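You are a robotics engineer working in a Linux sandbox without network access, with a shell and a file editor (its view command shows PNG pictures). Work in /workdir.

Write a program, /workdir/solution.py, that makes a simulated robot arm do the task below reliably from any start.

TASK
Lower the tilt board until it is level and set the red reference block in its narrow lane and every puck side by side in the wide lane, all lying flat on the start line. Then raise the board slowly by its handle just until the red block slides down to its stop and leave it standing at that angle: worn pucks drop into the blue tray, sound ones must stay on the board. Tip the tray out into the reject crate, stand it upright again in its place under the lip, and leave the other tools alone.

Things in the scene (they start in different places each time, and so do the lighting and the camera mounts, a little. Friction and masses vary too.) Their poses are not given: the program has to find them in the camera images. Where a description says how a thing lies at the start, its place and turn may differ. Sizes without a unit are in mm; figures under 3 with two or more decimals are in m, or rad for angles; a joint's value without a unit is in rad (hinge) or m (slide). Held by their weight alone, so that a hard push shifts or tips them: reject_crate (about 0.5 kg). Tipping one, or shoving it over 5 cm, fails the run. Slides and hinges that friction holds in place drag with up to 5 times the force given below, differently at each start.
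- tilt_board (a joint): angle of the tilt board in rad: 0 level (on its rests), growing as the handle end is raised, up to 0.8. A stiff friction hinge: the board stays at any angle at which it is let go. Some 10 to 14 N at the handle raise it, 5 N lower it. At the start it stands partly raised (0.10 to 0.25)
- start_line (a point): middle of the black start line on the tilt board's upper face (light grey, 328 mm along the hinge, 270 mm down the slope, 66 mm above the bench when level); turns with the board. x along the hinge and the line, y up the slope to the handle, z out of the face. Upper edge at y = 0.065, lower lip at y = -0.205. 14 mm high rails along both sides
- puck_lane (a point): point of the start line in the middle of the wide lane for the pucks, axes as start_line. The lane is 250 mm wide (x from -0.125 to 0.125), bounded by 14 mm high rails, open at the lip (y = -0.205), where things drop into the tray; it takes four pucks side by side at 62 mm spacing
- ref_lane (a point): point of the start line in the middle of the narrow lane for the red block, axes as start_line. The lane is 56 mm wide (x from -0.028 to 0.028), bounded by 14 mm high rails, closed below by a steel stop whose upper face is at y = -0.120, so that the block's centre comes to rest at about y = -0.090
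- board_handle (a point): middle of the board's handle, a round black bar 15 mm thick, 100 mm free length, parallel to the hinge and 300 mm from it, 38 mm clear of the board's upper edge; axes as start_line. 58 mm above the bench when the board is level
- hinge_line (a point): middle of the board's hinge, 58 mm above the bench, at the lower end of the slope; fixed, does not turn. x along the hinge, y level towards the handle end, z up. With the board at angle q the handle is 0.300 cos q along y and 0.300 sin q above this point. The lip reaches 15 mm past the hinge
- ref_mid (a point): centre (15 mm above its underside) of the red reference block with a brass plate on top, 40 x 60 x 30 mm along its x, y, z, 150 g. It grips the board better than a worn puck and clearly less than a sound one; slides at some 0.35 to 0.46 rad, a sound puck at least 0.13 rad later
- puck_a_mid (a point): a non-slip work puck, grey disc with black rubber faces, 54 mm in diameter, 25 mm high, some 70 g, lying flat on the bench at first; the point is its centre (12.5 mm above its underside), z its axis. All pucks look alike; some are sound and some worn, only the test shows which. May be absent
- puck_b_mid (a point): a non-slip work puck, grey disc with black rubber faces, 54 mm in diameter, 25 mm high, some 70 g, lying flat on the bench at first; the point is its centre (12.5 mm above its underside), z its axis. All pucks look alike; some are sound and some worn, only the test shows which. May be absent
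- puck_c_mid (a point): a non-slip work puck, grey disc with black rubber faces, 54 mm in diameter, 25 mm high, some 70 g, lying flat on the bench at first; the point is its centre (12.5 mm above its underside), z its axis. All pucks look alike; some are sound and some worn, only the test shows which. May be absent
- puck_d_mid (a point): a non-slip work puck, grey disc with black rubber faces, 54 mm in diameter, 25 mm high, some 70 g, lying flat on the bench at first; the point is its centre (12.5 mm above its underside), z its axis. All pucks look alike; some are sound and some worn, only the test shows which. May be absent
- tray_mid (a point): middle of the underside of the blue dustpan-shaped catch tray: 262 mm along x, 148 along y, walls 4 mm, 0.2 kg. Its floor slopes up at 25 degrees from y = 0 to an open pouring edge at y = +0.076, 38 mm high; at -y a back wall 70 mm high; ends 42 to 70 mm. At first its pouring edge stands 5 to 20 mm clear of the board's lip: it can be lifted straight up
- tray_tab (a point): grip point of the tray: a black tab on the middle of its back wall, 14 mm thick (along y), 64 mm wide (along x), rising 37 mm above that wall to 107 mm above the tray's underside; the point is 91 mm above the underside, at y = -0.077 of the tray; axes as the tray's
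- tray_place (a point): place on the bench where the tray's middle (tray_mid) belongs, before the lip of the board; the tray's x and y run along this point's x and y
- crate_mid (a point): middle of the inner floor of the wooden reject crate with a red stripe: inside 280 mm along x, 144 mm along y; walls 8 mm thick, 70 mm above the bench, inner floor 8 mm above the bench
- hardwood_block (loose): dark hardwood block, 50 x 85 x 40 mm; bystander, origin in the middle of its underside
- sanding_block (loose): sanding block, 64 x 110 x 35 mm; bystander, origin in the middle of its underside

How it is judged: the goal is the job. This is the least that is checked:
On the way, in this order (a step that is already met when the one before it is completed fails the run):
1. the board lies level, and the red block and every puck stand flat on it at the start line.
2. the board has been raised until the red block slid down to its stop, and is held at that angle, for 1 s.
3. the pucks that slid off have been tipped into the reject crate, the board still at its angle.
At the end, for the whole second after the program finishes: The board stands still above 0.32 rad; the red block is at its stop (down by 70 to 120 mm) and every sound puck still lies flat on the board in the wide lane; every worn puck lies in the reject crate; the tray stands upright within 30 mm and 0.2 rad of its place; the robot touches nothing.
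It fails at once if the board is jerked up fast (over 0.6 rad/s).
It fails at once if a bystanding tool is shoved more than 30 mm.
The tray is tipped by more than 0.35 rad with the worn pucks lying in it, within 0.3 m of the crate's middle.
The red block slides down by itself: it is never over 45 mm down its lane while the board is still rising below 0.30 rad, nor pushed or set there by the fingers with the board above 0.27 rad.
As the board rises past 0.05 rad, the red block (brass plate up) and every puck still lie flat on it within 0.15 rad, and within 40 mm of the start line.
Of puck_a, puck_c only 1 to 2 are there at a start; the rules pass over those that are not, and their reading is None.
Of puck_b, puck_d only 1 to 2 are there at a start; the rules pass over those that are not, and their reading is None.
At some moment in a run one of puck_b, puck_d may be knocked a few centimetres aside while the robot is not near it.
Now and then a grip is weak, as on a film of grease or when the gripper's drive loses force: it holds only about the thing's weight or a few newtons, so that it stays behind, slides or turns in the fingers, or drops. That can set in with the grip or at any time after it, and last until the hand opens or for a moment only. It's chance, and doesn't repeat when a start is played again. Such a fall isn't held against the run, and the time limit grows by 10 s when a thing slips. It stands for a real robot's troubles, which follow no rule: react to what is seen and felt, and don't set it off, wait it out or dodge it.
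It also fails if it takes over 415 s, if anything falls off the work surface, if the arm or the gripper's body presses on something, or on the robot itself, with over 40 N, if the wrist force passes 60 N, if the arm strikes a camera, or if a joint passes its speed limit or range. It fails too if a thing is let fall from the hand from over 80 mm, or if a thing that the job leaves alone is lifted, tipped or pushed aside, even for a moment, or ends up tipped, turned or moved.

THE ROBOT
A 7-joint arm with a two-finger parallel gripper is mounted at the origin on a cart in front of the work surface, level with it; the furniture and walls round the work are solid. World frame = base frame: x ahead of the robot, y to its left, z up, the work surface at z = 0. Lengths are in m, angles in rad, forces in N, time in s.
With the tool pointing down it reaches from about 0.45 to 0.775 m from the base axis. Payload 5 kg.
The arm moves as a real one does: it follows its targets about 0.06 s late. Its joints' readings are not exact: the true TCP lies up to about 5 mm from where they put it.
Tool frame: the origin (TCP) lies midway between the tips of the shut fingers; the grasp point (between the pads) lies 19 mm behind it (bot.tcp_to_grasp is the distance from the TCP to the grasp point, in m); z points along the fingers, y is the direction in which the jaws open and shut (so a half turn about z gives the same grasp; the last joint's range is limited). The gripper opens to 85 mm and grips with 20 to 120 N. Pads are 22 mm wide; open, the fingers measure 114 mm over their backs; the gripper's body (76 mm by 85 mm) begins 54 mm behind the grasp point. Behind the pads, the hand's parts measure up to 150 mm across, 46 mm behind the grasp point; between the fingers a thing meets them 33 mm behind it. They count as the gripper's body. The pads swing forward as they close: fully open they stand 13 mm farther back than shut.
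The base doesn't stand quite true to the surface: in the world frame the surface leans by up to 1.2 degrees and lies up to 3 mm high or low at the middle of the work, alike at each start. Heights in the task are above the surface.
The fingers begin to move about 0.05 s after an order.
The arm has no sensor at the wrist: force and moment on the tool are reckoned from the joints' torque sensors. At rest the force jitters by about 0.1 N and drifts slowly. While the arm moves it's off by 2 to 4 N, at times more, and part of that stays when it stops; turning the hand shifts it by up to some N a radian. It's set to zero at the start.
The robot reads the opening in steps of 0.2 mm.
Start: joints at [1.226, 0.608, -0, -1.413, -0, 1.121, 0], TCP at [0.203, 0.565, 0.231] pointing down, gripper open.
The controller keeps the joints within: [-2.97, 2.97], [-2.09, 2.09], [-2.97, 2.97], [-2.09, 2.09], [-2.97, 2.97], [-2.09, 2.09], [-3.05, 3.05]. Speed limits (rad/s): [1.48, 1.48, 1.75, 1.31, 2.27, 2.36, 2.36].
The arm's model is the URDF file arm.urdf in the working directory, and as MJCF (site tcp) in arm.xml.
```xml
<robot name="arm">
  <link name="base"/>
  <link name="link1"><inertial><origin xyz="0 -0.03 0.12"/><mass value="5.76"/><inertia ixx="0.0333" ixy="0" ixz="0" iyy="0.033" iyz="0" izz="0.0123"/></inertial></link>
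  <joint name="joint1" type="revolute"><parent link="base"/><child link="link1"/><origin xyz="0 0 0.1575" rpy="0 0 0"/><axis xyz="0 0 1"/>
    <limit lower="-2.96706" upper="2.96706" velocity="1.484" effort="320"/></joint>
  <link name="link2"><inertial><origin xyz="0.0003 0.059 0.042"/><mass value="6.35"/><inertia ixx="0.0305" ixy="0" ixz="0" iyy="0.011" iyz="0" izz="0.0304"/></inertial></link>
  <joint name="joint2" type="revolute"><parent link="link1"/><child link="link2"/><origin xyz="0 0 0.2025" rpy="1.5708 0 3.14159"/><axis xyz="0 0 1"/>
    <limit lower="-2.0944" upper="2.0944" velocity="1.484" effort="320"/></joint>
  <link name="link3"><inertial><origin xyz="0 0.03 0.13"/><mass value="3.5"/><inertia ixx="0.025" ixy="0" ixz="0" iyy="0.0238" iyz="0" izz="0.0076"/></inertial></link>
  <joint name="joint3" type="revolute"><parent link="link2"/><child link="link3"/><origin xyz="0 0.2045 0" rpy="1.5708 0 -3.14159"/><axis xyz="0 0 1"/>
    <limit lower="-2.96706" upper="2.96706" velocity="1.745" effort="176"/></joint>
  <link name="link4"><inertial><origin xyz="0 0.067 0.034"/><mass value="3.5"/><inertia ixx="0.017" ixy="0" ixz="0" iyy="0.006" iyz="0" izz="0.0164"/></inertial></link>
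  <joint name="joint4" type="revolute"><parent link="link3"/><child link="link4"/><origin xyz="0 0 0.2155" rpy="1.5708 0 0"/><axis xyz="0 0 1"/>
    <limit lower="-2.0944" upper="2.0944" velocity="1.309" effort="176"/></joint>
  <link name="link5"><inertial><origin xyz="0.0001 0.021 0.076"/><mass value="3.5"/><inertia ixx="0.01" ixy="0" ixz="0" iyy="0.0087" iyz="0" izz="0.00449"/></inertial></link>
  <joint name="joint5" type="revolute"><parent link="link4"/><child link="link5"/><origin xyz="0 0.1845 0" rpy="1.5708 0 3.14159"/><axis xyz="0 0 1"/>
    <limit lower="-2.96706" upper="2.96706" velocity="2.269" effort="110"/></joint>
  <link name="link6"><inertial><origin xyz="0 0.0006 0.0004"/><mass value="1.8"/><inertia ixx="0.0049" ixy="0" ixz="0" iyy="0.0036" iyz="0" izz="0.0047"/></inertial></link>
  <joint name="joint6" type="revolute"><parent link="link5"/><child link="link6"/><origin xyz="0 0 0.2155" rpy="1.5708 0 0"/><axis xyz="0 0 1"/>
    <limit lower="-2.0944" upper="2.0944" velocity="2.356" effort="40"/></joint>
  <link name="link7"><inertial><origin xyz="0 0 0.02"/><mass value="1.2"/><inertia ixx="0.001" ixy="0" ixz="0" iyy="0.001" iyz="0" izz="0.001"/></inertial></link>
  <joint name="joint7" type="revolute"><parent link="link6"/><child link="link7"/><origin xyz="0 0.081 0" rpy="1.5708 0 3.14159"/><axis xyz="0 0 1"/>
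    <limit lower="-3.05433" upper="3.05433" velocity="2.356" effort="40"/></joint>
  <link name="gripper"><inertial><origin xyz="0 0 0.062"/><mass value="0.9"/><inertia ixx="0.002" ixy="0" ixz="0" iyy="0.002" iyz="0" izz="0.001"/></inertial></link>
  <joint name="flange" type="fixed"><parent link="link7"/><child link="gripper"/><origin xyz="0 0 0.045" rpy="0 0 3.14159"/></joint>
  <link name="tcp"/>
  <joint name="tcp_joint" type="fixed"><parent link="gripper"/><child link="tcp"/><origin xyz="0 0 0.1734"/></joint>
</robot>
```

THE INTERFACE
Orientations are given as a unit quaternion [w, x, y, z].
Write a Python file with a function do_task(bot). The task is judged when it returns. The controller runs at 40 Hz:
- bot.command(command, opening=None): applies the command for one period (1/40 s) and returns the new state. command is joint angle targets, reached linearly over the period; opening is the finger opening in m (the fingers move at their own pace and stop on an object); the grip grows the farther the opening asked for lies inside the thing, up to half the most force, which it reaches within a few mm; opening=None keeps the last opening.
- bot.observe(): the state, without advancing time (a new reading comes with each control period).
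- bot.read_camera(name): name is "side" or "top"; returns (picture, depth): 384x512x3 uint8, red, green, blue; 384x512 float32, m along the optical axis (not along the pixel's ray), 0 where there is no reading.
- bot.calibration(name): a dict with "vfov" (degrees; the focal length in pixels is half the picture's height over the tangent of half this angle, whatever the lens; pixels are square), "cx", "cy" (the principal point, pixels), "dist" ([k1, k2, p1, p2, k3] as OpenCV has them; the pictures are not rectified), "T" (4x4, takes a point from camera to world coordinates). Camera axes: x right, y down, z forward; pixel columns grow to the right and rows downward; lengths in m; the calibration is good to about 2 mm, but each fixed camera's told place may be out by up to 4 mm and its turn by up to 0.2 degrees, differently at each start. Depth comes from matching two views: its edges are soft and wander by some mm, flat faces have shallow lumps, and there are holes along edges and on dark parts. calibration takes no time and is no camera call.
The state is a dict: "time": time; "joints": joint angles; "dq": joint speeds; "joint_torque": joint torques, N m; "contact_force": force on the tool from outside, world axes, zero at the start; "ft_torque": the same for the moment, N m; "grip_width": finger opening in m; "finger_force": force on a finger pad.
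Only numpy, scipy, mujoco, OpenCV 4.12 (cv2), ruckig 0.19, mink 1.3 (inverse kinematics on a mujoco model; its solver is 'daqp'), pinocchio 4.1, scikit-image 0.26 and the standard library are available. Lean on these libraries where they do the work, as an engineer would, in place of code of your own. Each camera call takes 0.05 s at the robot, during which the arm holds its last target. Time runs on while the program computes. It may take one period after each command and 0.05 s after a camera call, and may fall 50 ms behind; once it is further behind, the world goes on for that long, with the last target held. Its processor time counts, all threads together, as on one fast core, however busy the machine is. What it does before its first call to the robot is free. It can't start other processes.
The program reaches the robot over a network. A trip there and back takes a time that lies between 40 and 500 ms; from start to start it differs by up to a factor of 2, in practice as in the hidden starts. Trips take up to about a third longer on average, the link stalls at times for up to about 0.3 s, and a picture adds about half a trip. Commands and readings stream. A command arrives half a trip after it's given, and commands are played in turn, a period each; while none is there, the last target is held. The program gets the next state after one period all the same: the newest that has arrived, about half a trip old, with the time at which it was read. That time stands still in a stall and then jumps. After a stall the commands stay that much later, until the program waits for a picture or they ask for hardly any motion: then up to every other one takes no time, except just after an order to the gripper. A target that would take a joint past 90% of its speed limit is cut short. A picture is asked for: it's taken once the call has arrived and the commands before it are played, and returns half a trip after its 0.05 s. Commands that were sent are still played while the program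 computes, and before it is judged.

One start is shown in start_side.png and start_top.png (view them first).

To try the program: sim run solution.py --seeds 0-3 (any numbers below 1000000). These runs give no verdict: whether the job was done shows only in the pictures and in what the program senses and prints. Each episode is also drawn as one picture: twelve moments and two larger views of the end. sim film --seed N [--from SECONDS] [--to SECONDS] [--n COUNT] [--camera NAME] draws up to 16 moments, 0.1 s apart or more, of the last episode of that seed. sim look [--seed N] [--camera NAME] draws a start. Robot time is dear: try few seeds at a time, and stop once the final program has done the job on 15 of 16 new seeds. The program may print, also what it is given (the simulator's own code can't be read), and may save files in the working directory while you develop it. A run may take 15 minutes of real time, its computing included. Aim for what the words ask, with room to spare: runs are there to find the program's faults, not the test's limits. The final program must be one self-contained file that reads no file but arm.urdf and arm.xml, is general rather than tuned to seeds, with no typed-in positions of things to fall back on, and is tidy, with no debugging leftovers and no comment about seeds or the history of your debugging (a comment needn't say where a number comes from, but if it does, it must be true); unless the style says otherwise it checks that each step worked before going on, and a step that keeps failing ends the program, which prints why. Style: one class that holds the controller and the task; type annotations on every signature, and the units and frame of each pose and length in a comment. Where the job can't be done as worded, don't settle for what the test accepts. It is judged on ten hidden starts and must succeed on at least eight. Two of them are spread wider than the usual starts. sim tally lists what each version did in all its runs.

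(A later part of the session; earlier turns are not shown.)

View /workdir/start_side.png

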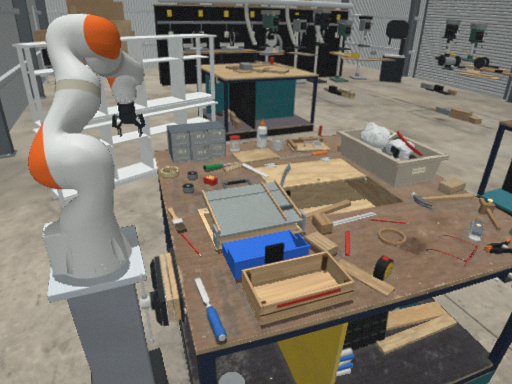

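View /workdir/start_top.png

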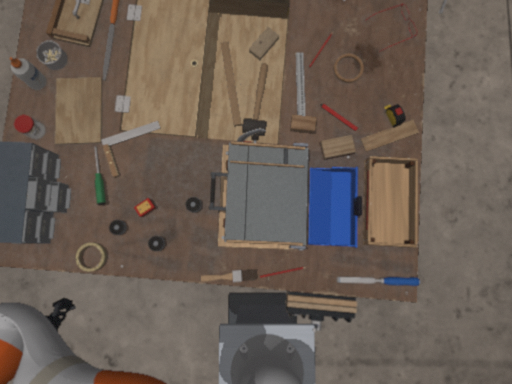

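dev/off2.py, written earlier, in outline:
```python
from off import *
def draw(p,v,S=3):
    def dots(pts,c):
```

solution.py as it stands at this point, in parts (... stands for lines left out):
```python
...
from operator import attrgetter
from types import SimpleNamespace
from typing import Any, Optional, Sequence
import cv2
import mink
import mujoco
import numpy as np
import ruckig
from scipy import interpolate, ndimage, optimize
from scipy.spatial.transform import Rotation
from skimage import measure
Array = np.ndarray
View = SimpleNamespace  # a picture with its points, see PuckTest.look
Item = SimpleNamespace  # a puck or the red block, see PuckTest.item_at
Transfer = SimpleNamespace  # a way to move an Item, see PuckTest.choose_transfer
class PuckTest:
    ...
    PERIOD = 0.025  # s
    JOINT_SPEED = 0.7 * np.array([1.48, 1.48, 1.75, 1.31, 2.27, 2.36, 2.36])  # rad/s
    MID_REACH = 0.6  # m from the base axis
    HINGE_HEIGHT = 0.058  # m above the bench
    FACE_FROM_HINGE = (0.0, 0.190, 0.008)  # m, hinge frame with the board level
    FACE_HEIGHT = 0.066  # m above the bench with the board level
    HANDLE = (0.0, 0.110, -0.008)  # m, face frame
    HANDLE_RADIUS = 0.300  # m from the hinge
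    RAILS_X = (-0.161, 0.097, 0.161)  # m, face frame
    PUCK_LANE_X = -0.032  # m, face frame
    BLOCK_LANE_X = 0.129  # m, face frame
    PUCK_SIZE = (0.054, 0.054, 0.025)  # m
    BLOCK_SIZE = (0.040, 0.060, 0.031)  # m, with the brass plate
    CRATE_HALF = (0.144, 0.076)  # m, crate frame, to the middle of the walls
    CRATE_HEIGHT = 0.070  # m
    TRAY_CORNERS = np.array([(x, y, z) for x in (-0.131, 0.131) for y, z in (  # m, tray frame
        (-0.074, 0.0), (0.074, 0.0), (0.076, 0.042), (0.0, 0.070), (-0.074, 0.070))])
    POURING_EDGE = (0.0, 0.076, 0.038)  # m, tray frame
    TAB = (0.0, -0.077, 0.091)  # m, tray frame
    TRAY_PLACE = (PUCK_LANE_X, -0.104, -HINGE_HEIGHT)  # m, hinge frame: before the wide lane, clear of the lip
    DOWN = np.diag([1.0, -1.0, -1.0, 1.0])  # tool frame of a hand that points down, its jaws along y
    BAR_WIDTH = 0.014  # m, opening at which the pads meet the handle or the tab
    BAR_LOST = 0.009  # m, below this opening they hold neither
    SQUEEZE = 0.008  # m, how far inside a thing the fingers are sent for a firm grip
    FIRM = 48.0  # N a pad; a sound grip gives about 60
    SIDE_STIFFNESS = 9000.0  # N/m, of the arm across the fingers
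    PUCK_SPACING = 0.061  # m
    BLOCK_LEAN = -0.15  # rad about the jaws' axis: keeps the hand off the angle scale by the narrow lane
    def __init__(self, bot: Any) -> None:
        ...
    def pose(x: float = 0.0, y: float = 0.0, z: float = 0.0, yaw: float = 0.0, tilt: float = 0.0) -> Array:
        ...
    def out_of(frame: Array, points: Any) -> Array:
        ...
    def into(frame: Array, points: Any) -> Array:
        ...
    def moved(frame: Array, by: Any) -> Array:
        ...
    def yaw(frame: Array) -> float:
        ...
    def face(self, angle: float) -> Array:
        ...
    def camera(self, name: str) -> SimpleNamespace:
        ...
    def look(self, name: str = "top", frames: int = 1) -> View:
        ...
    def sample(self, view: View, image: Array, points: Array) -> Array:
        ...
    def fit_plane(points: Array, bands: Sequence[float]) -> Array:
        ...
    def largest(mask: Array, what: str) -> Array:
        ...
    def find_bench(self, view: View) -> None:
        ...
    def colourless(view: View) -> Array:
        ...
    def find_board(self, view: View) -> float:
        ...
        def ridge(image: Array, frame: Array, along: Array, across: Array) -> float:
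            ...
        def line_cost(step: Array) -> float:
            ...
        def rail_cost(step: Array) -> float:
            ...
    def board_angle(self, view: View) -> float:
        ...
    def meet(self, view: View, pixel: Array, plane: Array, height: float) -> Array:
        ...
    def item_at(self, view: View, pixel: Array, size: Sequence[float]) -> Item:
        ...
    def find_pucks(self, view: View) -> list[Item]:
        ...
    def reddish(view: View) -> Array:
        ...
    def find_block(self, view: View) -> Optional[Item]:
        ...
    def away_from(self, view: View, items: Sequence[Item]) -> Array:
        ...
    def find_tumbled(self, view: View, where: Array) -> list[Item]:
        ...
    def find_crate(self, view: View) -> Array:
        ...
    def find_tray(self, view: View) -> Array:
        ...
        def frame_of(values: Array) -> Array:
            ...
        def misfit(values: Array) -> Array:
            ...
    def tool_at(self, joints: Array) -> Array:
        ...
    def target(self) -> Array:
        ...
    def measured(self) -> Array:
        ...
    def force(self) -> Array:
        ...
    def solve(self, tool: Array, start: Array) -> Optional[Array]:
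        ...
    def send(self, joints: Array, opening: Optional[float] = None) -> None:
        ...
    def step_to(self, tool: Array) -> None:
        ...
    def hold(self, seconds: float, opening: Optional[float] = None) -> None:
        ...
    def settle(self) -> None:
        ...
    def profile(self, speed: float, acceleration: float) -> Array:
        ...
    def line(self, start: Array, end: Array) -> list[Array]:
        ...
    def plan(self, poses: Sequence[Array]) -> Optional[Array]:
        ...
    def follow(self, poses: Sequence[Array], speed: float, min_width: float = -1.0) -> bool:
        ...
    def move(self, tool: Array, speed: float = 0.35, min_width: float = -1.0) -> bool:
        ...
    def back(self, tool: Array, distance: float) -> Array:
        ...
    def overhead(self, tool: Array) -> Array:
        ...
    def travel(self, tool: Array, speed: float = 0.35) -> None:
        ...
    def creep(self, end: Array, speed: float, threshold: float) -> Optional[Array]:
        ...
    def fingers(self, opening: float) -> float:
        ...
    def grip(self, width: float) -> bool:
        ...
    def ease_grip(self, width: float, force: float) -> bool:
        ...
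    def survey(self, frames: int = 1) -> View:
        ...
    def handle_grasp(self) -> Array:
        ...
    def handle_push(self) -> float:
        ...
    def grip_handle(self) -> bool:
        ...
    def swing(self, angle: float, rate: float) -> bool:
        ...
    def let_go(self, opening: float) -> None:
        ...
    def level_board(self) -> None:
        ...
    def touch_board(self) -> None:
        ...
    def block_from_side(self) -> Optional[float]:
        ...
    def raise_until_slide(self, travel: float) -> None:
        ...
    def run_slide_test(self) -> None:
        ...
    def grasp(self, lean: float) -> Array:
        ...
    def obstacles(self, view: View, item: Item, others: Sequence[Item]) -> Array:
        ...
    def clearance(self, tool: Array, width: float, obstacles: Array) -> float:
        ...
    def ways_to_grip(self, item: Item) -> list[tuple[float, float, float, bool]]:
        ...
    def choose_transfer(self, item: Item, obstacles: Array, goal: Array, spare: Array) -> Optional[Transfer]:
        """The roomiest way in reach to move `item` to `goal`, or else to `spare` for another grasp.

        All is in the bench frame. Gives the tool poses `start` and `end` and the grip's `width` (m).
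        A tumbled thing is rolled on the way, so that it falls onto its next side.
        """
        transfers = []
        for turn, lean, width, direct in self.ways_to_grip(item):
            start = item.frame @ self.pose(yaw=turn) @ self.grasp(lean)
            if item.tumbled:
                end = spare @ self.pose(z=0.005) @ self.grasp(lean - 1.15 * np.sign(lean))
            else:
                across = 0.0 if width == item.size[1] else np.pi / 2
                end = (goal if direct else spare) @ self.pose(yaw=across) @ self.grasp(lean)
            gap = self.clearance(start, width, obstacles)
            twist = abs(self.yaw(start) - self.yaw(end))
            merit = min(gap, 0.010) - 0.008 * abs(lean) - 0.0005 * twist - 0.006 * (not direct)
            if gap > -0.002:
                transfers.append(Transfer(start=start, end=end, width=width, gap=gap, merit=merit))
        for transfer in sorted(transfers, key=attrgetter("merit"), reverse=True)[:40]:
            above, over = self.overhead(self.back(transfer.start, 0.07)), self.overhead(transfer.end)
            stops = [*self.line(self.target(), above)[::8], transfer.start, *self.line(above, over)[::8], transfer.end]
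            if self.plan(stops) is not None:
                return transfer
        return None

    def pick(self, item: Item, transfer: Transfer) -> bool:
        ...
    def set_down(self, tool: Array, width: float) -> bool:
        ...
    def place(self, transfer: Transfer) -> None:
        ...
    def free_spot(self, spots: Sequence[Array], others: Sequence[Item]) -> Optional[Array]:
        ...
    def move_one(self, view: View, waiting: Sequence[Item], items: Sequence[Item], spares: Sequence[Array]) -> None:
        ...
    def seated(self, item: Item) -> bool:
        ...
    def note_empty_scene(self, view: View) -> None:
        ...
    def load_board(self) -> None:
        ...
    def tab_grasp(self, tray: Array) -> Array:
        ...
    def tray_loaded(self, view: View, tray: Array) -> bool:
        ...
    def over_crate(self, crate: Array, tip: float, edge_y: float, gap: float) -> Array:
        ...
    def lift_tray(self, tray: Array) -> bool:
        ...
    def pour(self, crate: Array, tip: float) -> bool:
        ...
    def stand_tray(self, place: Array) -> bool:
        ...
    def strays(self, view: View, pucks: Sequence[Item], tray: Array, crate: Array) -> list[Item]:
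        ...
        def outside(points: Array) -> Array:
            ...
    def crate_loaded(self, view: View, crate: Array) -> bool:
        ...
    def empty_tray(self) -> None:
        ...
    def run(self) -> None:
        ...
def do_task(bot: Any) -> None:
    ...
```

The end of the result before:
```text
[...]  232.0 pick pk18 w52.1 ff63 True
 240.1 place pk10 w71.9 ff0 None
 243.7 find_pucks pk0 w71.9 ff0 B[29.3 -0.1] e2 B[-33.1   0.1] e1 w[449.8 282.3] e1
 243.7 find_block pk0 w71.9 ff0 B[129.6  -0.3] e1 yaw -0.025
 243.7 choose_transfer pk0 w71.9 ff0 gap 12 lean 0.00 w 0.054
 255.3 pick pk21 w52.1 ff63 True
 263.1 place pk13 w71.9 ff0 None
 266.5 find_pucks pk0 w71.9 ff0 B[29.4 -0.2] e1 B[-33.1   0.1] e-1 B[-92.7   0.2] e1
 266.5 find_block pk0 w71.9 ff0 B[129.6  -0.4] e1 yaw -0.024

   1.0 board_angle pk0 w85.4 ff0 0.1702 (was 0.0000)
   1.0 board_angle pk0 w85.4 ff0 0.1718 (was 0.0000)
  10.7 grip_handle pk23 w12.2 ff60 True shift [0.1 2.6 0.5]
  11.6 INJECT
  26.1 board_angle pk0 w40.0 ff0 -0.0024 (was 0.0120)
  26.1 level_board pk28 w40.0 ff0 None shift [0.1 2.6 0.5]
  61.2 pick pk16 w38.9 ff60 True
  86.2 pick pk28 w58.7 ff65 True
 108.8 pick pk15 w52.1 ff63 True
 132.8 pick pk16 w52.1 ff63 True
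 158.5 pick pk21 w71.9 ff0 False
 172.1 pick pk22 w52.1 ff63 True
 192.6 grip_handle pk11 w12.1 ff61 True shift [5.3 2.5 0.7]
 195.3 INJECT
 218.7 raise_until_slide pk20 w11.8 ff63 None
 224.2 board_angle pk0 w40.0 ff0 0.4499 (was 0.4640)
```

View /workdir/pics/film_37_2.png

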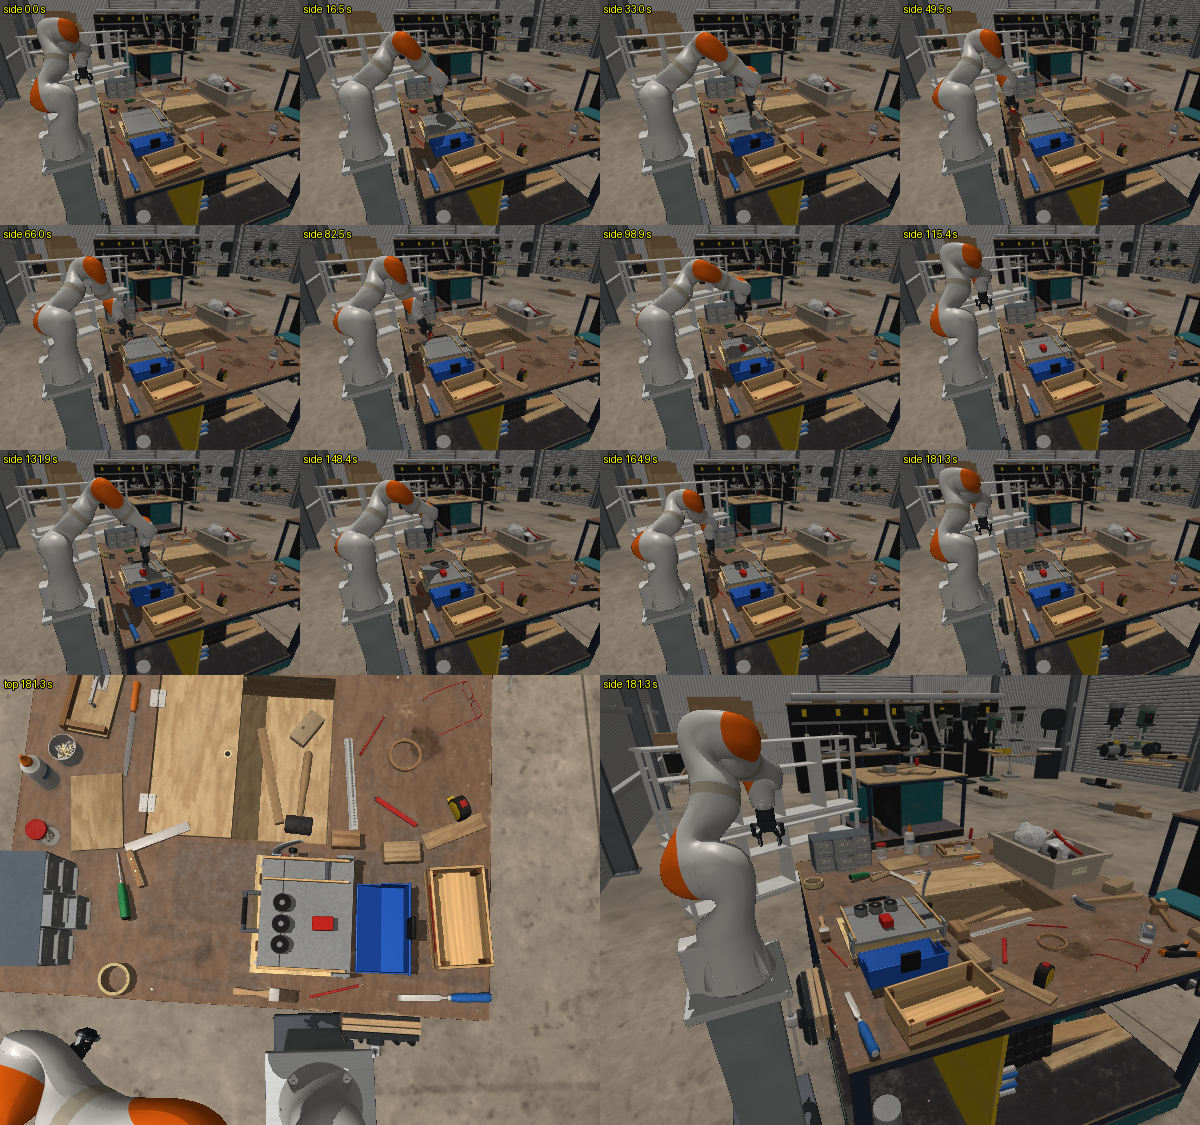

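```bash
cd /workdir; python3 - <<'E'
s=open('solution.py').read()
def rep(a,b):
    global s
    assert s.count(a)==1,(s.count(a),a)
    s=s.replace(a,b)
rep("end = spare @ self.pose(z=0.005) @ self.grasp(lean - 1.15 * np.sign(lean))","""crosswise = self.pose(*spare[:3, 3], self.yaw(self.hinge) + np.pi / 2)
                end = crosswise @ self.pose(z=0.005) @ self.grasp(lean - 1.15 * np.sign(lean))""")
open('solution.py','w').write(s)
E
cat > dev/stress.py <<'E'
from off2 import *
for f in sorted(glob.glob('data/old/run_*'))[:10]:
    r=pickle.load(open(f,'rb'));tops=[x for x in r['pics'] if x[1]=='top'];sides=[x for x in r['pics'] if x[1]=='side']
    base=None;line=[]
    for g in ([1,1,1],[.55,.55,.55],[1.5,1.5,1.5],[1.1,1,.87],[.88,1,1.12],[1,1.08,.95],[.7,.62,.55]):
        G=lambda x:((x[2]*np.array(g)).clip(0,255).astype(np.uint8),x[3].astype(np.float32))
        p=PuckTest(Fake(r));res=[]
        try:
            r['top']=[G(x) for x in tops[:2]];v=p.look('top',2);p.find_bench(v);p.angle=p.find_board(v);res=[*p.hinge[:2,3],p.angle*.1,len(p.find_pucks(v))]
            for x in (tops[3],tops[-4],tops[-2]):
                r['top']=[G(x)];p.angle=x[4];v=p.look();b=p.find_block(v);res+=[len(p.find_pucks(v)),*b.frame[:2,3]]
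            t=p.find_tray(v);c=p.find_crate(v);res+=[*t[:3,3],*c[:2,3]*.5,p.tray_loaded(v,t)]
            r['top']=[G(tops[-1])];v=p.look();t=p.find_tray(v);res+=[p.tray_loaded(v,t),p.crate_loaded(v,c),p.board_angle(v)*.1]
            for x in (sides[0],sides[-1]): r['side']=[G(x)];p.angle=x[4];res+=[p.block_from_side()*.5]
            res=np.array(res,float);base=res if base is None else base;k=abs(res-base).argmax();line.append('%.1f@%d'%(abs(res-base).max()*1e3,k))
        except Exception as e: line.append('ERR%d %s'%(len(res),e))
    print(f[-12:],line)
E
python3 dev/stress.py; cat solution.py
```

```text
4004_286.pkl ['0.0@0', '2.8@13', '2.1@16', 'ERR0 cannot see the board', '4.4@22', '1.8@22', 'ERR0 cannot see the board']
4030_420.pkl ['0.0@0', '2.6@13', '1.5@23', 'ERR0 cannot see the board', '4.1@22', '1.3@23', 'ERR0 cannot see the board']
4040_345.pkl ['0.0@0', '6.1@22', '1.8@23', 'ERR0 cannot see the board', '1.7@23', '1.2@23', 'ERR0 cannot see the board']
4127_153.pkl ['0.0@0', '0.7@22', '1.0@22', '1000.0@20', '3000.0@3', '0.6@23', '1000.0@20']
4130_289.pkl ['0.0@0', '0.2@22', '2.1@23', '1000.0@4', '3.6@23', '1.2@23', "ERR0 cannot see the board's face"]
4164_319.pkl ['0.0@0', '0.3@14', '0.4@22', '2000.0@7', "ERR22 unsupported operand type(s) for *: 'NoneType' and 'float'", "ERR22 unsupported operand type(s) for *: 'NoneType' and 'float'", '2000.0@7']
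4285_284.pkl ['0.0@0', '0.9@23', '1.8@23', '1.5@22', '1.0@23', '0.8@16', '2.3@22']
4286_357.pkl ['0.0@0', '0.8@23', '0.7@23', 'ERR0 cannot see the board', '1.8@16', '0.5@23', 'ERR0 cannot see the board']
4304_342.pkl ['0.0@0', '2.0@16', '3.3@23', '0.8@12', '1000.0@7', '2.1@16', '2.1@13']
4305_457.pkl ['0.0@0', '0.8@14', '2.5@22', '1.2@16', '1000.0@4', '3.4@22', '2.7@14']
"""Slide test of non-slip pucks on a tilt board.

Lengths are in m, angles in rad, forces in N and times in s. A pose is a 4x4 matrix.
Frames:
  world  the robot's base frame
  bench  the world frame as the top camera sees it, leaned so that the bench is z = 0
  hinge  on the board's hinge: x along it, y level towards the handle, z up
  face   on the middle of the start line: x along it, y up the slope, z out of the board
  tray   under the tray's middle: x along it, y towards the pouring edge, z up
  crate  on the bench under the crate's middle: x along it, y towards the board, z up
  tool   at the TCP: z along the fingers, y the way the jaws move
"""
from operator import attrgetter
from types import SimpleNamespace
from typing import Any, Optional, Sequence

import cv2
import mink
import mujoco
import numpy as np
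import ruckig
from scipy import interpolate, ndimage, optimize
from scipy.spatial.transform import Rotation
from skimage import measure

Array = np.ndarray
View = SimpleNamespace  # a picture with its points, see PuckTest.look
Item = SimpleNamespace  # a puck or the red block, see PuckTest.item_at
Transfer = SimpleNamespace  # a way to move an Item, see PuckTest.choose_transfer


class PuckTest:
    """Finds the things on the bench, drives the arm and carries out the test."""

    PERIOD = 0.025  # s
    JOINT_SPEED = 0.7 * np.array([1.48, 1.48, 1.75, 1.31, 2.27, 2.36, 2.36])  # rad/s

    MID_REACH = 0.6  # m from the base axis

    HINGE_HEIGHT = 0.058  # m above the bench
    FACE_FROM_HINGE = (0.0, 0.190, 0.008)  # m, hinge frame with the board level
    FACE_HEIGHT = 0.066  # m above the bench with the board level
    HANDLE = (0.0, 0.110, -0.008)  # m, face frame
    HANDLE_RADIUS = 0.300  # m from the hinge
    RAILS_X = (-0.161, 0.097, 0.161)  # m, face frame
    PUCK_LANE_X = -0.032  # m, face frame
    BLOCK_LANE_X = 0.129  # m, face frame

    PUCK_SIZE = (0.054, 0.054, 0.025)  # m
    BLOCK_SIZE = (0.040, 0.060, 0.031)  # m, with the brass plate
    CRATE_HALF = (0.144, 0.076)  # m, crate frame, to the middle of the walls
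    CRATE_HEIGHT = 0.070  # m
    TRAY_CORNERS = np.array([(x, y, z) for x in (-0.131, 0.131) for y, z in (  # m, tray frame
        (-0.074, 0.0), (0.074, 0.0), (0.076, 0.042), (0.0, 0.070), (-0.074, 0.070))])
    POURING_EDGE = (0.0, 0.076, 0.038)  # m, tray frame
    TAB = (0.0, -0.077, 0.091)  # m, tray frame
    TRAY_PLACE = (PUCK_LANE_X, -0.104, -HINGE_HEIGHT)  # m, hinge frame: before the wide lane, clear of the lip

    DOWN = np.diag([1.0, -1.0, -1.0, 1.0])  # tool frame of a hand that points down, its jaws along y
    BAR_WIDTH = 0.014  # m, opening at which the pads meet the handle or the tab
    BAR_LOST = 0.009  # m, below this opening they hold neither
    SQUEEZE = 0.008  # m, how far inside a thing the fingers are sent for a firm grip
    FIRM = 48.0  # N a pad; a sound grip gives about 60
    SIDE_STIFFNESS = 9000.0  # N/m, of the arm across the fingers
    PUCK_SPACING = 0.061  # m
    BLOCK_LEAN = -0.15  # rad about the jaws' axis: keeps the hand off the angle scale by the narrow lane

    def __init__(self, bot: Any) -> None:
        self.bot = bot
        self.model = mujoco.MjModel.from_xml_path("arm.xml")
        self.ik = mink.Configuration(self.model)
        self.fk = mink.Configuration(self.model)
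        self.tool_task = mink.FrameTask("tcp", "site", position_cost=1.0, orientation_cost=0.5)
        self.elbow_task = mink.PostureTask(self.model, cost=[0, 0, 0.01, 0, 0, 0, 0])
        self.elbow_task.set_target(np.zeros(7))
        self.limits = [mink.ConfigurationLimit(self.model, min_distance_from_limits=0.025)]
        self.cameras = {name: self.camera(name) for name in ("top", "side")}
        self.state = bot.observe()
        self.joints = np.array(self.state["joints"])  # rad, the last target sent
        self.park_joints = self.joints.copy()  # rad; from here the arm hides nothing from the top camera
        self.bench = np.eye(4)  # bench frame in the world
        self.shift = np.zeros(3)  # m, bench frame: where the joints put the TCP minus where it is
        self.hinge = np.eye(4)  # hinge frame in the bench frame
        self.angle = 0.0  # rad, the board's
        self.depth_gain = {"top": 1.0, "side": 1.0}
        self.free_force = np.zeros(3)  # N, world axes: the reading just before the handle was gripped
        self.slack = 0.0  # m, face frame y: how far the hand has yielded to the handle
        self.puck_count = 0
        self.empty_heights = np.zeros((384, 512))  # m, bench frame: the top view without pucks and block

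    # ------------------------------------------------------------------ geometry

    @staticmethod
    def pose(x: float = 0.0, y: float = 0.0, z: float = 0.0, yaw: float = 0.0, tilt: float = 0.0) -> Array:
        """Pose at x, y, z (m) in its parent frame, turned about z, then about its own x (rad)."""
        cy, sy, ct, st = np.cos(yaw), np.sin(yaw), np.cos(tilt), np.sin(tilt)
        return np.array([[cy, -sy * ct, sy * st, x], [sy, cy * ct, -cy * st, y], [0, st, ct, z], [0, 0, 0, 1]])

    @staticmethod
    def out_of(frame: Array, points: Any) -> Array:
        """Points (m) given in `frame`, expressed in its parent."""
        return np.asarray(points) @ frame[:3, :3].T + frame[:3, 3]

    @staticmethod
    def into(frame: Array, points: Any) -> Array:
        """Points (m) given in the parent of `frame`, expressed in `frame`."""
        return (np.asarray(points) - frame[:3, 3]) @ frame[:3, :3]

    @staticmethod
    def moved(frame: Array, by: Any) -> Array:
        """`frame` moved by a vector (m) of its parent frame."""
        result = frame.copy()
        result[:3, 3] += by
        return result

    @staticmethod
    def yaw(frame: Array) -> float:
        """Heading (rad) of the x axis of `frame` in its parent."""
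        return float(np.arctan2(frame[1, 0], frame[0, 0]))

    def face(self, angle: float) -> Array:
        """Face frame in the bench frame with the board at `angle` (rad)."""
        return self.hinge @ self.pose(tilt=angle) @ self.pose(*self.FACE_FROM_HINGE)

    # ------------------------------------------------------------------ cameras

    def camera(self, name: str) -> SimpleNamespace:
        """A camera's pose (world), lens, and each pixel's ray at unit depth (camera frame)."""
        told = self.bot.calibration(name)
        focal = 192 / np.tan(np.radians(told["vfov"]) / 2)
        matrix = np.array([[focal, 0, told["cx"]], [0, focal, told["cy"]], [0, 0, 1]])
        dist = np.asarray(told["dist"], float)
        pixels = np.dstack(np.meshgrid(np.arange(512.0), np.arange(384.0)))
        rays = cv2.undistortPoints(pixels.reshape(-1, 1, 2), matrix, dist).reshape(384, 512, 2)
        return SimpleNamespace(pose=np.asarray(told["T"]), matrix=matrix, dist=dist,
                               rays=np.dstack([rays, np.ones((384, 512))]))

    def look(self, name: str = "top", frames: int = 1) -> View:
        """Mean of some pictures, with each pixel's point (m, bench frame; NaN without depth)."""
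        camera = self.cameras[name]
        pictures, depths = zip(*(self.bot.read_camera(name) for _ in range(frames)))
        self.state = self.bot.observe()
        depth = np.sum(depths, 0) / np.maximum(np.count_nonzero(depths, 0), 1)
        depth = cv2.medianBlur(depth.astype(np.float32), 3) * self.depth_gain[name]
        depth[depth == 0] = np.nan
        pose = np.linalg.inv(self.bench) @ camera.pose
        rgb = np.mean(pictures, 0, dtype=np.float32) + 1
        return View(camera=camera, pose=pose, rgb=rgb, grey=rgb.mean(2),
                    points=self.out_of(pose, camera.rays * depth[..., None]))

    def sample(self, view: View, image: Array, points: Array) -> Array:
        """Values of `image` where `view` sees `points` (m, bench frame, N x 3)."""
        local = self.into(view.pose, points)
        pixels = cv2.projectPoints(local, np.zeros(3), np.zeros(3), view.camera.matrix, view.camera.dist)[0]
        return ndimage.map_coordinates(image, pixels[:, 0, ::-1].T, order=1, mode="nearest")

    @staticmethod
    def fit_plane(points: Array, bands: Sequence[float]) -> Array:
        """a, b, c of z = a x + b y + c through `points` (m), dropping those outside ever narrower bands (m)."""
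        terms = np.c_[points[:, :2], np.ones(len(points))]
        plane = np.linalg.lstsq(terms, points[:, 2], rcond=None)[0]
        for band in bands:
            near = np.abs(terms @ plane - points[:, 2]) < band
            plane = np.linalg.lstsq(terms[near], points[near, 2], rcond=None)[0]
        return plane

    @staticmethod
    def largest(mask: Array, what: str) -> Array:
        """The largest connected part of `mask`."""
        labels, count = ndimage.label(mask)
        if count == 0:
            raise RuntimeError(f"cannot see {what}")
        return labels == np.argmax(np.bincount(labels[mask]))

    def find_bench(self, view: View) -> None:
        """Lean the bench frame onto the bare bench, and bring `view` into that frame."""
        x, y, z = np.moveaxis(view.points, 2, 0)
        near = (x > 0.3) & (np.hypot(x, y) < 1.0) & (np.abs(z) < 0.04)
        a, b, c = self.fit_plane(view.points[near], (0.015, 0.008, 0.005))
        height = cv2.blur(np.nan_to_num(z - a * x - b * y - c).clip(-0.03, 0.03), (3, 3))
        bare = ndimage.binary_erosion(near & (np.abs(height) < 0.006), iterations=3)
        a, b, c = self.fit_plane(view.points[bare], (0.006, 0.005))
        # The depth's scale is less sure than the bench's height, which is 0 at the middle of the work.
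        eye, middle = view.pose[:3, 3], view.points[bare].mean(0)
        middle *= self.MID_REACH / np.hypot(*middle[:2])
        self.depth_gain["top"] = eye[2] / (eye[2] - (a * middle[0] + b * middle[1] + c))
        self.bench = self.pose(z=-a * middle[0] - b * middle[1])
        self.bench[:3, :3] = Rotation.from_rotvec([b, -a, 0]).as_matrix()
        view.points = self.into(self.bench, eye + (view.points - eye) * self.depth_gain["top"])
        view.pose = np.linalg.inv(self.bench) @ view.pose

    @staticmethod
    def colourless(view: View) -> Array:
        """Mask of the grey and black pixels."""
        return view.rgb.min(2) > 0.76 * view.rgb.max(2)

    def find_board(self, view: View) -> float:
        """Find the hinge frame from the grey face, its start line and its rails; gives the angle (rad)."""
        x, y, z = np.moveaxis(view.points, 2, 0)
        grey = self.colourless(view) & (z > 0.05) & (z < 0.18) & (x > 0.3) & (np.hypot(x, y) < 0.85)
        grey = self.largest(ndimage.binary_opening(ndimage.binary_closing(grey), iterations=4), "the board")
        points = view.points[ndimage.binary_erosion(grey, iterations=2) & np.isfinite(z)]
        a, b, _ = self.fit_plane(points, (0.01, 0.006))
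        angle = float(np.arctan(np.hypot(a, b)))
        centre, _, turn = cv2.minAreaRect(points[:, :2].astype(np.float32))
        uphill = np.arctan2(-a, b)
        heading = uphill + (np.radians(turn) - uphill + np.pi / 4) % (np.pi / 2) - np.pi / 4
        self.hinge = self.pose(*centre, self.HINGE_HEIGHT, heading) @ self.pose(y=-0.12 * np.cos(angle))

        smooth = cv2.GaussianBlur(view.grey, (0, 0), 0.7)
        wood = cv2.GaussianBlur((view.rgb[..., 0] - view.rgb[..., 2]) / view.grey, (0, 0), 0.7)
        line = np.linspace([-0.11, 0, 0], [0.07, 0, 0], 30)  # m, face frame
        rail = np.linspace([self.RAILS_X[1], -0.11, 0.012], [self.RAILS_X[1], 0.05, 0.012], 30)  # m, face frame

        def ridge(image: Array, frame: Array, along: Array, across: Array) -> float:
            """How much higher `image` is along a line than on both sides of it (m, in `frame`)."""
            rows = self.out_of(frame, np.vstack([along, along + across, along - across]))
            middle, left, right = self.sample(view, image, rows).reshape(3, -1)
            return float(np.mean(2 * middle - left - right - 0.5 * np.abs(left - right)))

        def line_cost(step: Array) -> float:
            frame = self.face(angle) @ self.pose(y=step[0], yaw=step[1])
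            return -ridge(-smooth, frame, line, np.array([0, 0.008, 0]))

        def rail_cost(step: Array) -> float:
            return -ridge(wood, self.face(angle) @ self.pose(x=step[0]), rail, np.array([0.012, 0, 0]))

        for reach, spread in ((0.024, 0.08), (0.003, 0.012)):
            dy, turn = optimize.brute(line_cost, [(-reach, reach), (-spread, spread)], Ns=13, finish=None)
            self.hinge = self.hinge @ self.pose(y=0.19 + dy, yaw=turn) @ self.pose(y=-0.19)
            dx = optimize.brute(rail_cost, [(-2.2 * reach, 2.2 * reach)], Ns=45, finish=None)
            self.hinge = self.hinge @ self.pose(x=float(dx))
            angle = self.board_angle(view)
        if line_cost(np.zeros(2)) > -4 or rail_cost(np.zeros(1)) > -0.08:
            raise RuntimeError("cannot make out the board's start line and rails")
        return angle

    def board_angle(self, view: View) -> float:
        """The board's angle (rad), from the height of its bare face over the hinge."""
        x, y, z = self.into(self.hinge, view.points[self.colourless(view)]).T
        radius = np.hypot(y, z)
        on_face = (np.abs(x - self.PUCK_LANE_X) < 0.11) & (radius > 0.09) & (radius < 0.24) & (y > 0.05)
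        angles = np.arctan2(z[on_face], y[on_face]) - np.arcsin(self.FACE_FROM_HINGE[2] / radius[on_face])
        if len(angles) < 300:
            raise RuntimeError("cannot see the board's face")
        rough = np.percentile(angles, 35)
        return float(np.median(angles[np.abs(angles - rough) < 0.04]))

    def meet(self, view: View, pixel: Array, plane: Array, height: float) -> Array:
        """Where the ray of `pixel` (row, column) is `height` (m) over the frame `plane`; m, in that frame."""
        ray = [ndimage.map_coordinates(view.camera.rays[..., k], np.c_[pixel], order=1)[0] for k in range(3)]
< truncated lines 262-832 >
... for lean in (0.0, -0.3, 0.3, -0.6, 0.6)]
        return [(k * np.pi / 2, lean, item.size[1 - k % 2], k % 2 == 0 and lean == self.BLOCK_LEAN)
                for k in range(-4, 5) if abs(k * np.pi / 2 - ahead) < 2.0
                for lean in (self.BLOCK_LEAN, 0.0, 0.3, -0.6, 0.6)]

    def choose_transfer(self, item: Item, obstacles: Array, goal: Array, spare: Array) -> Optional[Transfer]:
        """The roomiest way in reach to move `item` to `goal`, or else to `spare` for another grasp.

        All is in the bench frame. Gives the tool poses `start` and `end` and the grip's `width` (m).
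        A tumbled thing is rolled on the way, so that it falls onto its next side.
        """
        transfers = []
        for turn, lean, width, direct in self.ways_to_grip(item):
            start = item.frame @ self.pose(yaw=turn) @ self.grasp(lean)
            if item.tumbled:
                crosswise = self.pose(*spare[:3, 3], self.yaw(self.hinge) + np.pi / 2)
                end = crosswise @ self.pose(z=0.005) @ self.grasp(lean - 1.15 * np.sign(lean))
            else:
                across = 0.0 if width == item.size[1] else np.pi / 2
                end = (goal if direct else spare) @ self.pose(yaw=across) @ self.grasp(lean)
            gap = self.clearance(start, width, obstacles)
            twist = abs(self.yaw(start) - self.yaw(end))
            merit = min(gap, 0.010) - 0.008 * abs(lean) - 0.0005 * twist - 0.006 * (not direct)
            if gap > -0.002:
                transfers.append(Transfer(start=start, end=end, width=width, gap=gap, merit=merit))
        for transfer in sorted(transfers, key=attrgetter("merit"), reverse=True)[:40]:
            above, over = self.overhead(self.back(transfer.start, 0.07)), self.overhead(transfer.end)
            stops = [*self.line(self.target(), above)[::8], transfer.start, *self.line(above, over)[::8], transfer.end]
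            if self.plan(stops) is not None:
                return transfer
        return None

    def pick(self, item: Item, transfer: Transfer) -> bool:
        """Grip `item` and lift it; False, with the hand empty, if it was not there or stayed behind."""
        tool, opening = transfer.start, transfer.width + 0.022
        self.hold(self.PERIOD, opening)
        self.travel(self.back(tool, 0.07))
        # The thing may have moved since the picture, so the open fingers feel their way past its top.
        tips = 0.004 + 0.013 * (opening / 0.085) ** 3  # m above its underside when the hand is at `tool`
        top = item.size[2] - tips  # m before `tool`
        askew = item.tumbled or item.excess > 0.008
        self.move(self.back(tool, top + (0.012 if askew else 0.004)), 0.12)
        if self.creep(self.back(tool, 0.0 if askew else top - 0.004), 0.0025, 5.0) is None:
            self.move(tool, 0.05)
        elif askew:
            self.move(self.back(self.target(), 0.007), 0.05)  # room for the pads to swing forward
        else:
            print("a finger met something on the way down")
            self.let_go(opening)
            return False
        if self.grip(transfer.width):
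            tool = self.target()
            self.move(self.back(tool, 0.04), 0.1)
            self.settle()
            if self.state["finger_force"] > self.FIRM:
                return True
        print("the grip did not hold")
        self.set_down(tool, transfer.width)
        return False

    def set_down(self, tool: Array, width: float) -> bool:
        """Lower a thing `width` (m) wide to a tool pose (bench frame) and let go; False if it was gone."""
        there = self.ease_grip(width, 11.0)
        if there:
            self.move(self.moved(tool, [0, 0, -0.001]), 0.025)
            self.settle()
        self.let_go(width + 0.018)
        return there

    def place(self, transfer: Transfer) -> None:
        """Carry the thing in the hand to the end of `transfer` and set it down."""
        if self.into(self.hinge, transfer.end[:3, 3])[0] > self.RAILS_X[1]:  # come in along the angle scale
            self.travel(self.overhead(self.moved(transfer.end, self.hinge[:3, :3] @ [-0.015, 0.09, 0])), 0.25)
        self.travel(self.moved(transfer.end, [0, 0, 0.03]), 0.25)
        self.settle()
        if not self.set_down(transfer.end, transfer.width):
            print("the thing slipped out on the way")

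    def free_spot(self, spots: Sequence[Array], others: Sequence[Item]) -> Optional[Array]:
        """The first of `spots` (bench frame) with room for a thing and the fingers between `others`."""
        for spot in spots:
            if all(np.any(np.abs(self.into(spot, other.frame[:3, 3])[:2]) > (0.055, 0.085)) for other in others):
                return spot
        return None

    def move_one(self, view: View, waiting: Sequence[Item], items: Sequence[Item], spares: Sequence[Array]) -> None:
        """Move the first of `waiting` that can be gripped to one of its `spots` or of `spares` (bench frame)."""
        for item in waiting:
            others = [other for other in items if other is not item]
            goal, spare = self.free_spot([*item.spots, *spares], others), self.free_spot(spares, others)
            if spare is None:
                continue
            transfer = self.choose_transfer(item, self.obstacles(view, item, others), goal, spare)
            if transfer is not None:
                if self.pick(item, transfer):
                    self.place(transfer)
                return
        raise RuntimeError(f"no way to move the thing at {np.round(waiting[0].frame[:3, 3], 3)}")

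    def seated(self, item: Item) -> bool:
        """Whether `item` lies flat and square on one of its `spots` (bench frame)."""
        square = item.size == self.PUCK_SIZE or abs(np.sin(self.yaw(item.frame) - self.yaw(self.hinge))) < 0.1
        there = any(np.all(np.abs(self.into(spot, item.frame[:3, 3])[:2]) < (0.005, 0.012)) for spot in item.spots)
        return item.on_board and item.excess < 0.008 and square and there

    def note_empty_scene(self, view: View) -> None:
        """Keep the heights (m, bench frame) that `view` would show without the pucks and the block."""
        items = [item for item in (self.find_block(view), *self.find_pucks(view)) if item is not None]
        heights = ndimage.grey_closing(np.nan_to_num(view.points[..., 2]), 3)
        under = ndimage.binary_dilation(~self.away_from(view, items)) & (heights < 0.04)
        self.empty_heights = np.where(under, 0.0, heights)

    def load_board(self) -> None:
        """Move one thing after another to the start line, until all are seen to be in place."""
        face = self.face(0.0)
        spares = [face @ self.pose(self.PUCK_LANE_X + x, -0.12) for x in (0.0, 0.06, -0.06)]
        fruitless = 0
        for turn in range(14):
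            view = self.survey()
            if turn == 0:
                self.note_empty_scene(view)
            pucks, block = self.find_pucks(view), self.find_block(view)
            self.puck_count = max(self.puck_count, len(pucks))
            offsets = self.PUCK_SPACING * ((self.puck_count - 1) / 2 - np.arange(self.puck_count))
            for puck in pucks:
                puck.spots = [face @ self.pose(self.PUCK_LANE_X + x) for x in offsets]
            items = pucks
            if block is not None:
                block.spots = [face @ self.pose(self.BLOCK_LANE_X)]
                items = [block, *pucks]
            complete = len(items) == self.puck_count + 1
            if not complete:
                items = self.find_tumbled(view, self.away_from(view, items)) + items
            waiting = sorted((item for item in items if not self.seated(item)), key=attrgetter("on_board"), reverse=True)
            if waiting:
                self.move_one(view, waiting, items, spares)
            elif complete:
                return
            else:
                fruitless += 1
                if fruitless == 3:
                    raise RuntimeError("a puck or the red block is nowhere to be seen")
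        raise RuntimeError("cannot get every thing onto the start line")

    # ------------------------------------------------------------------ the tray

    def tab_grasp(self, tray: Array) -> Array:
        """Tool pose that holds the tab of a tray at `tray` (both in the bench frame)."""
        return tray @ self.pose(*self.TAB) @ self.pose(z=-0.014) @ self.DOWN

    def tray_loaded(self, view: View, tray: Array) -> bool:
        """Whether something that is not blue lies in the tray at `tray` (bench frame)."""
        x, y = np.meshgrid(np.arange(-0.115, 0.116, 0.005), np.arange(-0.055, 0.066, 0.005))
        floor = self.out_of(tray, np.c_[x.ravel(), y.ravel(), 0.015 + 0.4 * np.maximum(y.ravel(), 0)])
        return np.sum(self.sample(view, view.rgb[..., 2] / view.rgb[..., 0], floor) < 1.4) > 20

    def over_crate(self, crate: Array, tip: float, edge_y: float, gap: float) -> Array:
        """Tray pose (bench frame) tipped by `tip` (rad), its pouring edge at `edge_y` (m, crate frame)
        and its lowest corner `gap` (m) above the crate's rim."""
        tray = self.pose(y=edge_y, tilt=-tip) @ self.pose(*-np.array(self.POURING_EDGE))
        lowest = self.out_of(tray, self.TRAY_CORNERS)[:, 2].min()
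        return crate @ self.moved(tray, [0, 0, self.CRATE_HEIGHT + gap - lowest])

    def lift_tray(self, tray: Array) -> bool:
        """Grip the tray at `tray` (bench frame) and lift it clear of the lip and the crate; False if it slips."""
        tool = self.tab_grasp(tray)
        self.hold(self.PERIOD, 0.046)
        self.travel(self.back(tool, 0.07))
        self.move(self.back(tool, 0.03), 0.1)
        self.move(tool, 0.05)
        if not self.grip(self.BAR_WIDTH):
            return False
        lowest = self.out_of(tray, self.TRAY_CORNERS)[:, 2].min()
        lifted = self.moved(tool, [0, 0, max(0.02, 0.105 - lowest)] - 0.006 * self.hinge[:3, 1])
        held = self.move(lifted, 0.08, self.BAR_LOST)
        self.settle()
        return held and self.state["grip_width"] > self.BAR_LOST

    def pour(self, crate: Array, tip: float) -> bool:
        """Tip the held tray out over `crate` (bench frame) by `tip` (rad) and right it; False if it slips.

        The pouring edge draws back only as the tray tips, which keeps the tray's weight over the crate.
        """
        sweep = []
        for angle in np.linspace(0.25, tip, 25):
            early = np.exp(-((angle - 0.25) / 0.28) ** 2)
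            sweep.append(self.tab_grasp(self.over_crate(crate, angle, -0.022 + 0.06 * early, 0.016 + 0.012 * early)))
        if not (self.move(sweep[0], 0.15, self.BAR_LOST) and self.follow(sweep, 0.06, self.BAR_LOST)):
            return False
        self.hold(1.0)
        return self.follow(sweep[::-1], 0.2, self.BAR_LOST)

    def stand_tray(self, place: Array) -> bool:
        """Stand the held tray on `place` (bench frame); False if it slips."""
        tool = self.tab_grasp(place)
        if not (self.move(self.moved(tool, [0, 0, 0.105]), 0.18, self.BAR_LOST)
                and self.move(self.moved(tool, [0, 0, 0.035]), 0.08, self.BAR_LOST)):
            return False
        self.settle()
        if not self.ease_grip(self.BAR_WIDTH, 13.0):
            return False
        self.move(self.moved(tool, [0, 0, -0.001]), 0.025)
        self.settle()
        return True

    def strays(self, view: View, pucks: Sequence[Item], tray: Array, crate: Array) -> list[Item]:
        """Those of `pucks`, and any on edge, that are off the board, `tray` and `crate` (bench frame)."""
        def outside(points: Array) -> Array:
            """Mask of the `points` (m, bench frame) off the tray and the crate."""
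            return ((np.abs(self.into(tray, points)[..., :2]) > (0.135, 0.086)).any(-1)
                    & (np.abs(self.into(crate, points)[..., :2]) > (0.152, 0.084)).any(-1))

        x, y, _ = np.moveaxis(self.into(self.hinge, view.points), 2, 0)
        off_board = (np.abs(x) > 0.23) | (y < -0.025)
        return (self.find_tumbled(view, off_board & outside(view.points) & self.away_from(view, pucks))
                + [puck for puck in pucks if not puck.on_board and outside(puck.frame[:3, 3])])

    def crate_loaded(self, view: View, crate: Array) -> bool:
        """Whether something grey or black lies in `crate` (bench frame)."""
        inside = (np.abs(self.into(crate, view.points)[..., :2]) < (0.140, 0.072)).all(-1)
        return np.sum(inside & self.colourless(view)) > 25

    def empty_tray(self) -> None:
        """Tip the worn pucks into the crate and stand the tray back, until both are seen to be done."""
        place = self.hinge @ self.pose(*self.TRAY_PLACE)
        crate, tip = None, 1.2
        for _ in range(8):
            view = self.survey()
            tray = self.find_tray(view)
            at_home = (np.linalg.norm(tray[:3, 3] - place[:3, 3]) < 0.018
                       and Rotation.from_matrix(tray[:3, :3].T @ place[:3, :3]).magnitude() < 0.12)
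            if crate is None or at_home:
                crate = self.find_crate(view)
            loaded = self.tray_loaded(view, tray)
            pucks = self.find_pucks(view)
            strays = self.strays(view, pucks, tray, crate) if at_home else []
            if strays:
                print("a puck lies beside the tray")
                in_tray = [tray @ self.pose(x, 0.02, 0.029, np.pi / 2) for x in (0.045, -0.045)]  # over the ramp
                self.move_one(view, strays, strays + pucks, in_tray)
                continue
            if at_home and not loaded:
                if not self.crate_loaded(view, crate):
                    print("no puck is seen in the crate")
                return
            held = self.lift_tray(tray)
            if held and self.state["finger_force"] < self.FIRM:
                print("the grip on the tray has weakened: standing it down for a new one")
            elif held and loaded:
                held = self.pour(crate, tip)
                tip = 1.5 if held else tip
            if not (held and self.stand_tray(place)):
                print("the tray slipped")
            self.let_go(0.046)
        raise RuntimeError("cannot get the tray emptied and back in its place")

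    # ------------------------------------------------------------------ the job

    def run(self) -> None:
        """The whole job; raises RuntimeError with the reason if a step keeps failing."""
        view = self.look("top", 2)
        self.find_bench(view)
        self.angle = self.find_board(view)
        self.puck_count = len(self.find_pucks(view))
        self.level_board()
        self.touch_board()
        self.load_board()
        self.run_slide_test()
        self.empty_tray()


def do_task(bot: Any) -> None:
    """Entry point: do the job, or print why it was given up."""
    try:
        PuckTest(bot).run()
        print("done")
    except RuntimeError as error:
        print(f"stopped: {error}")
```

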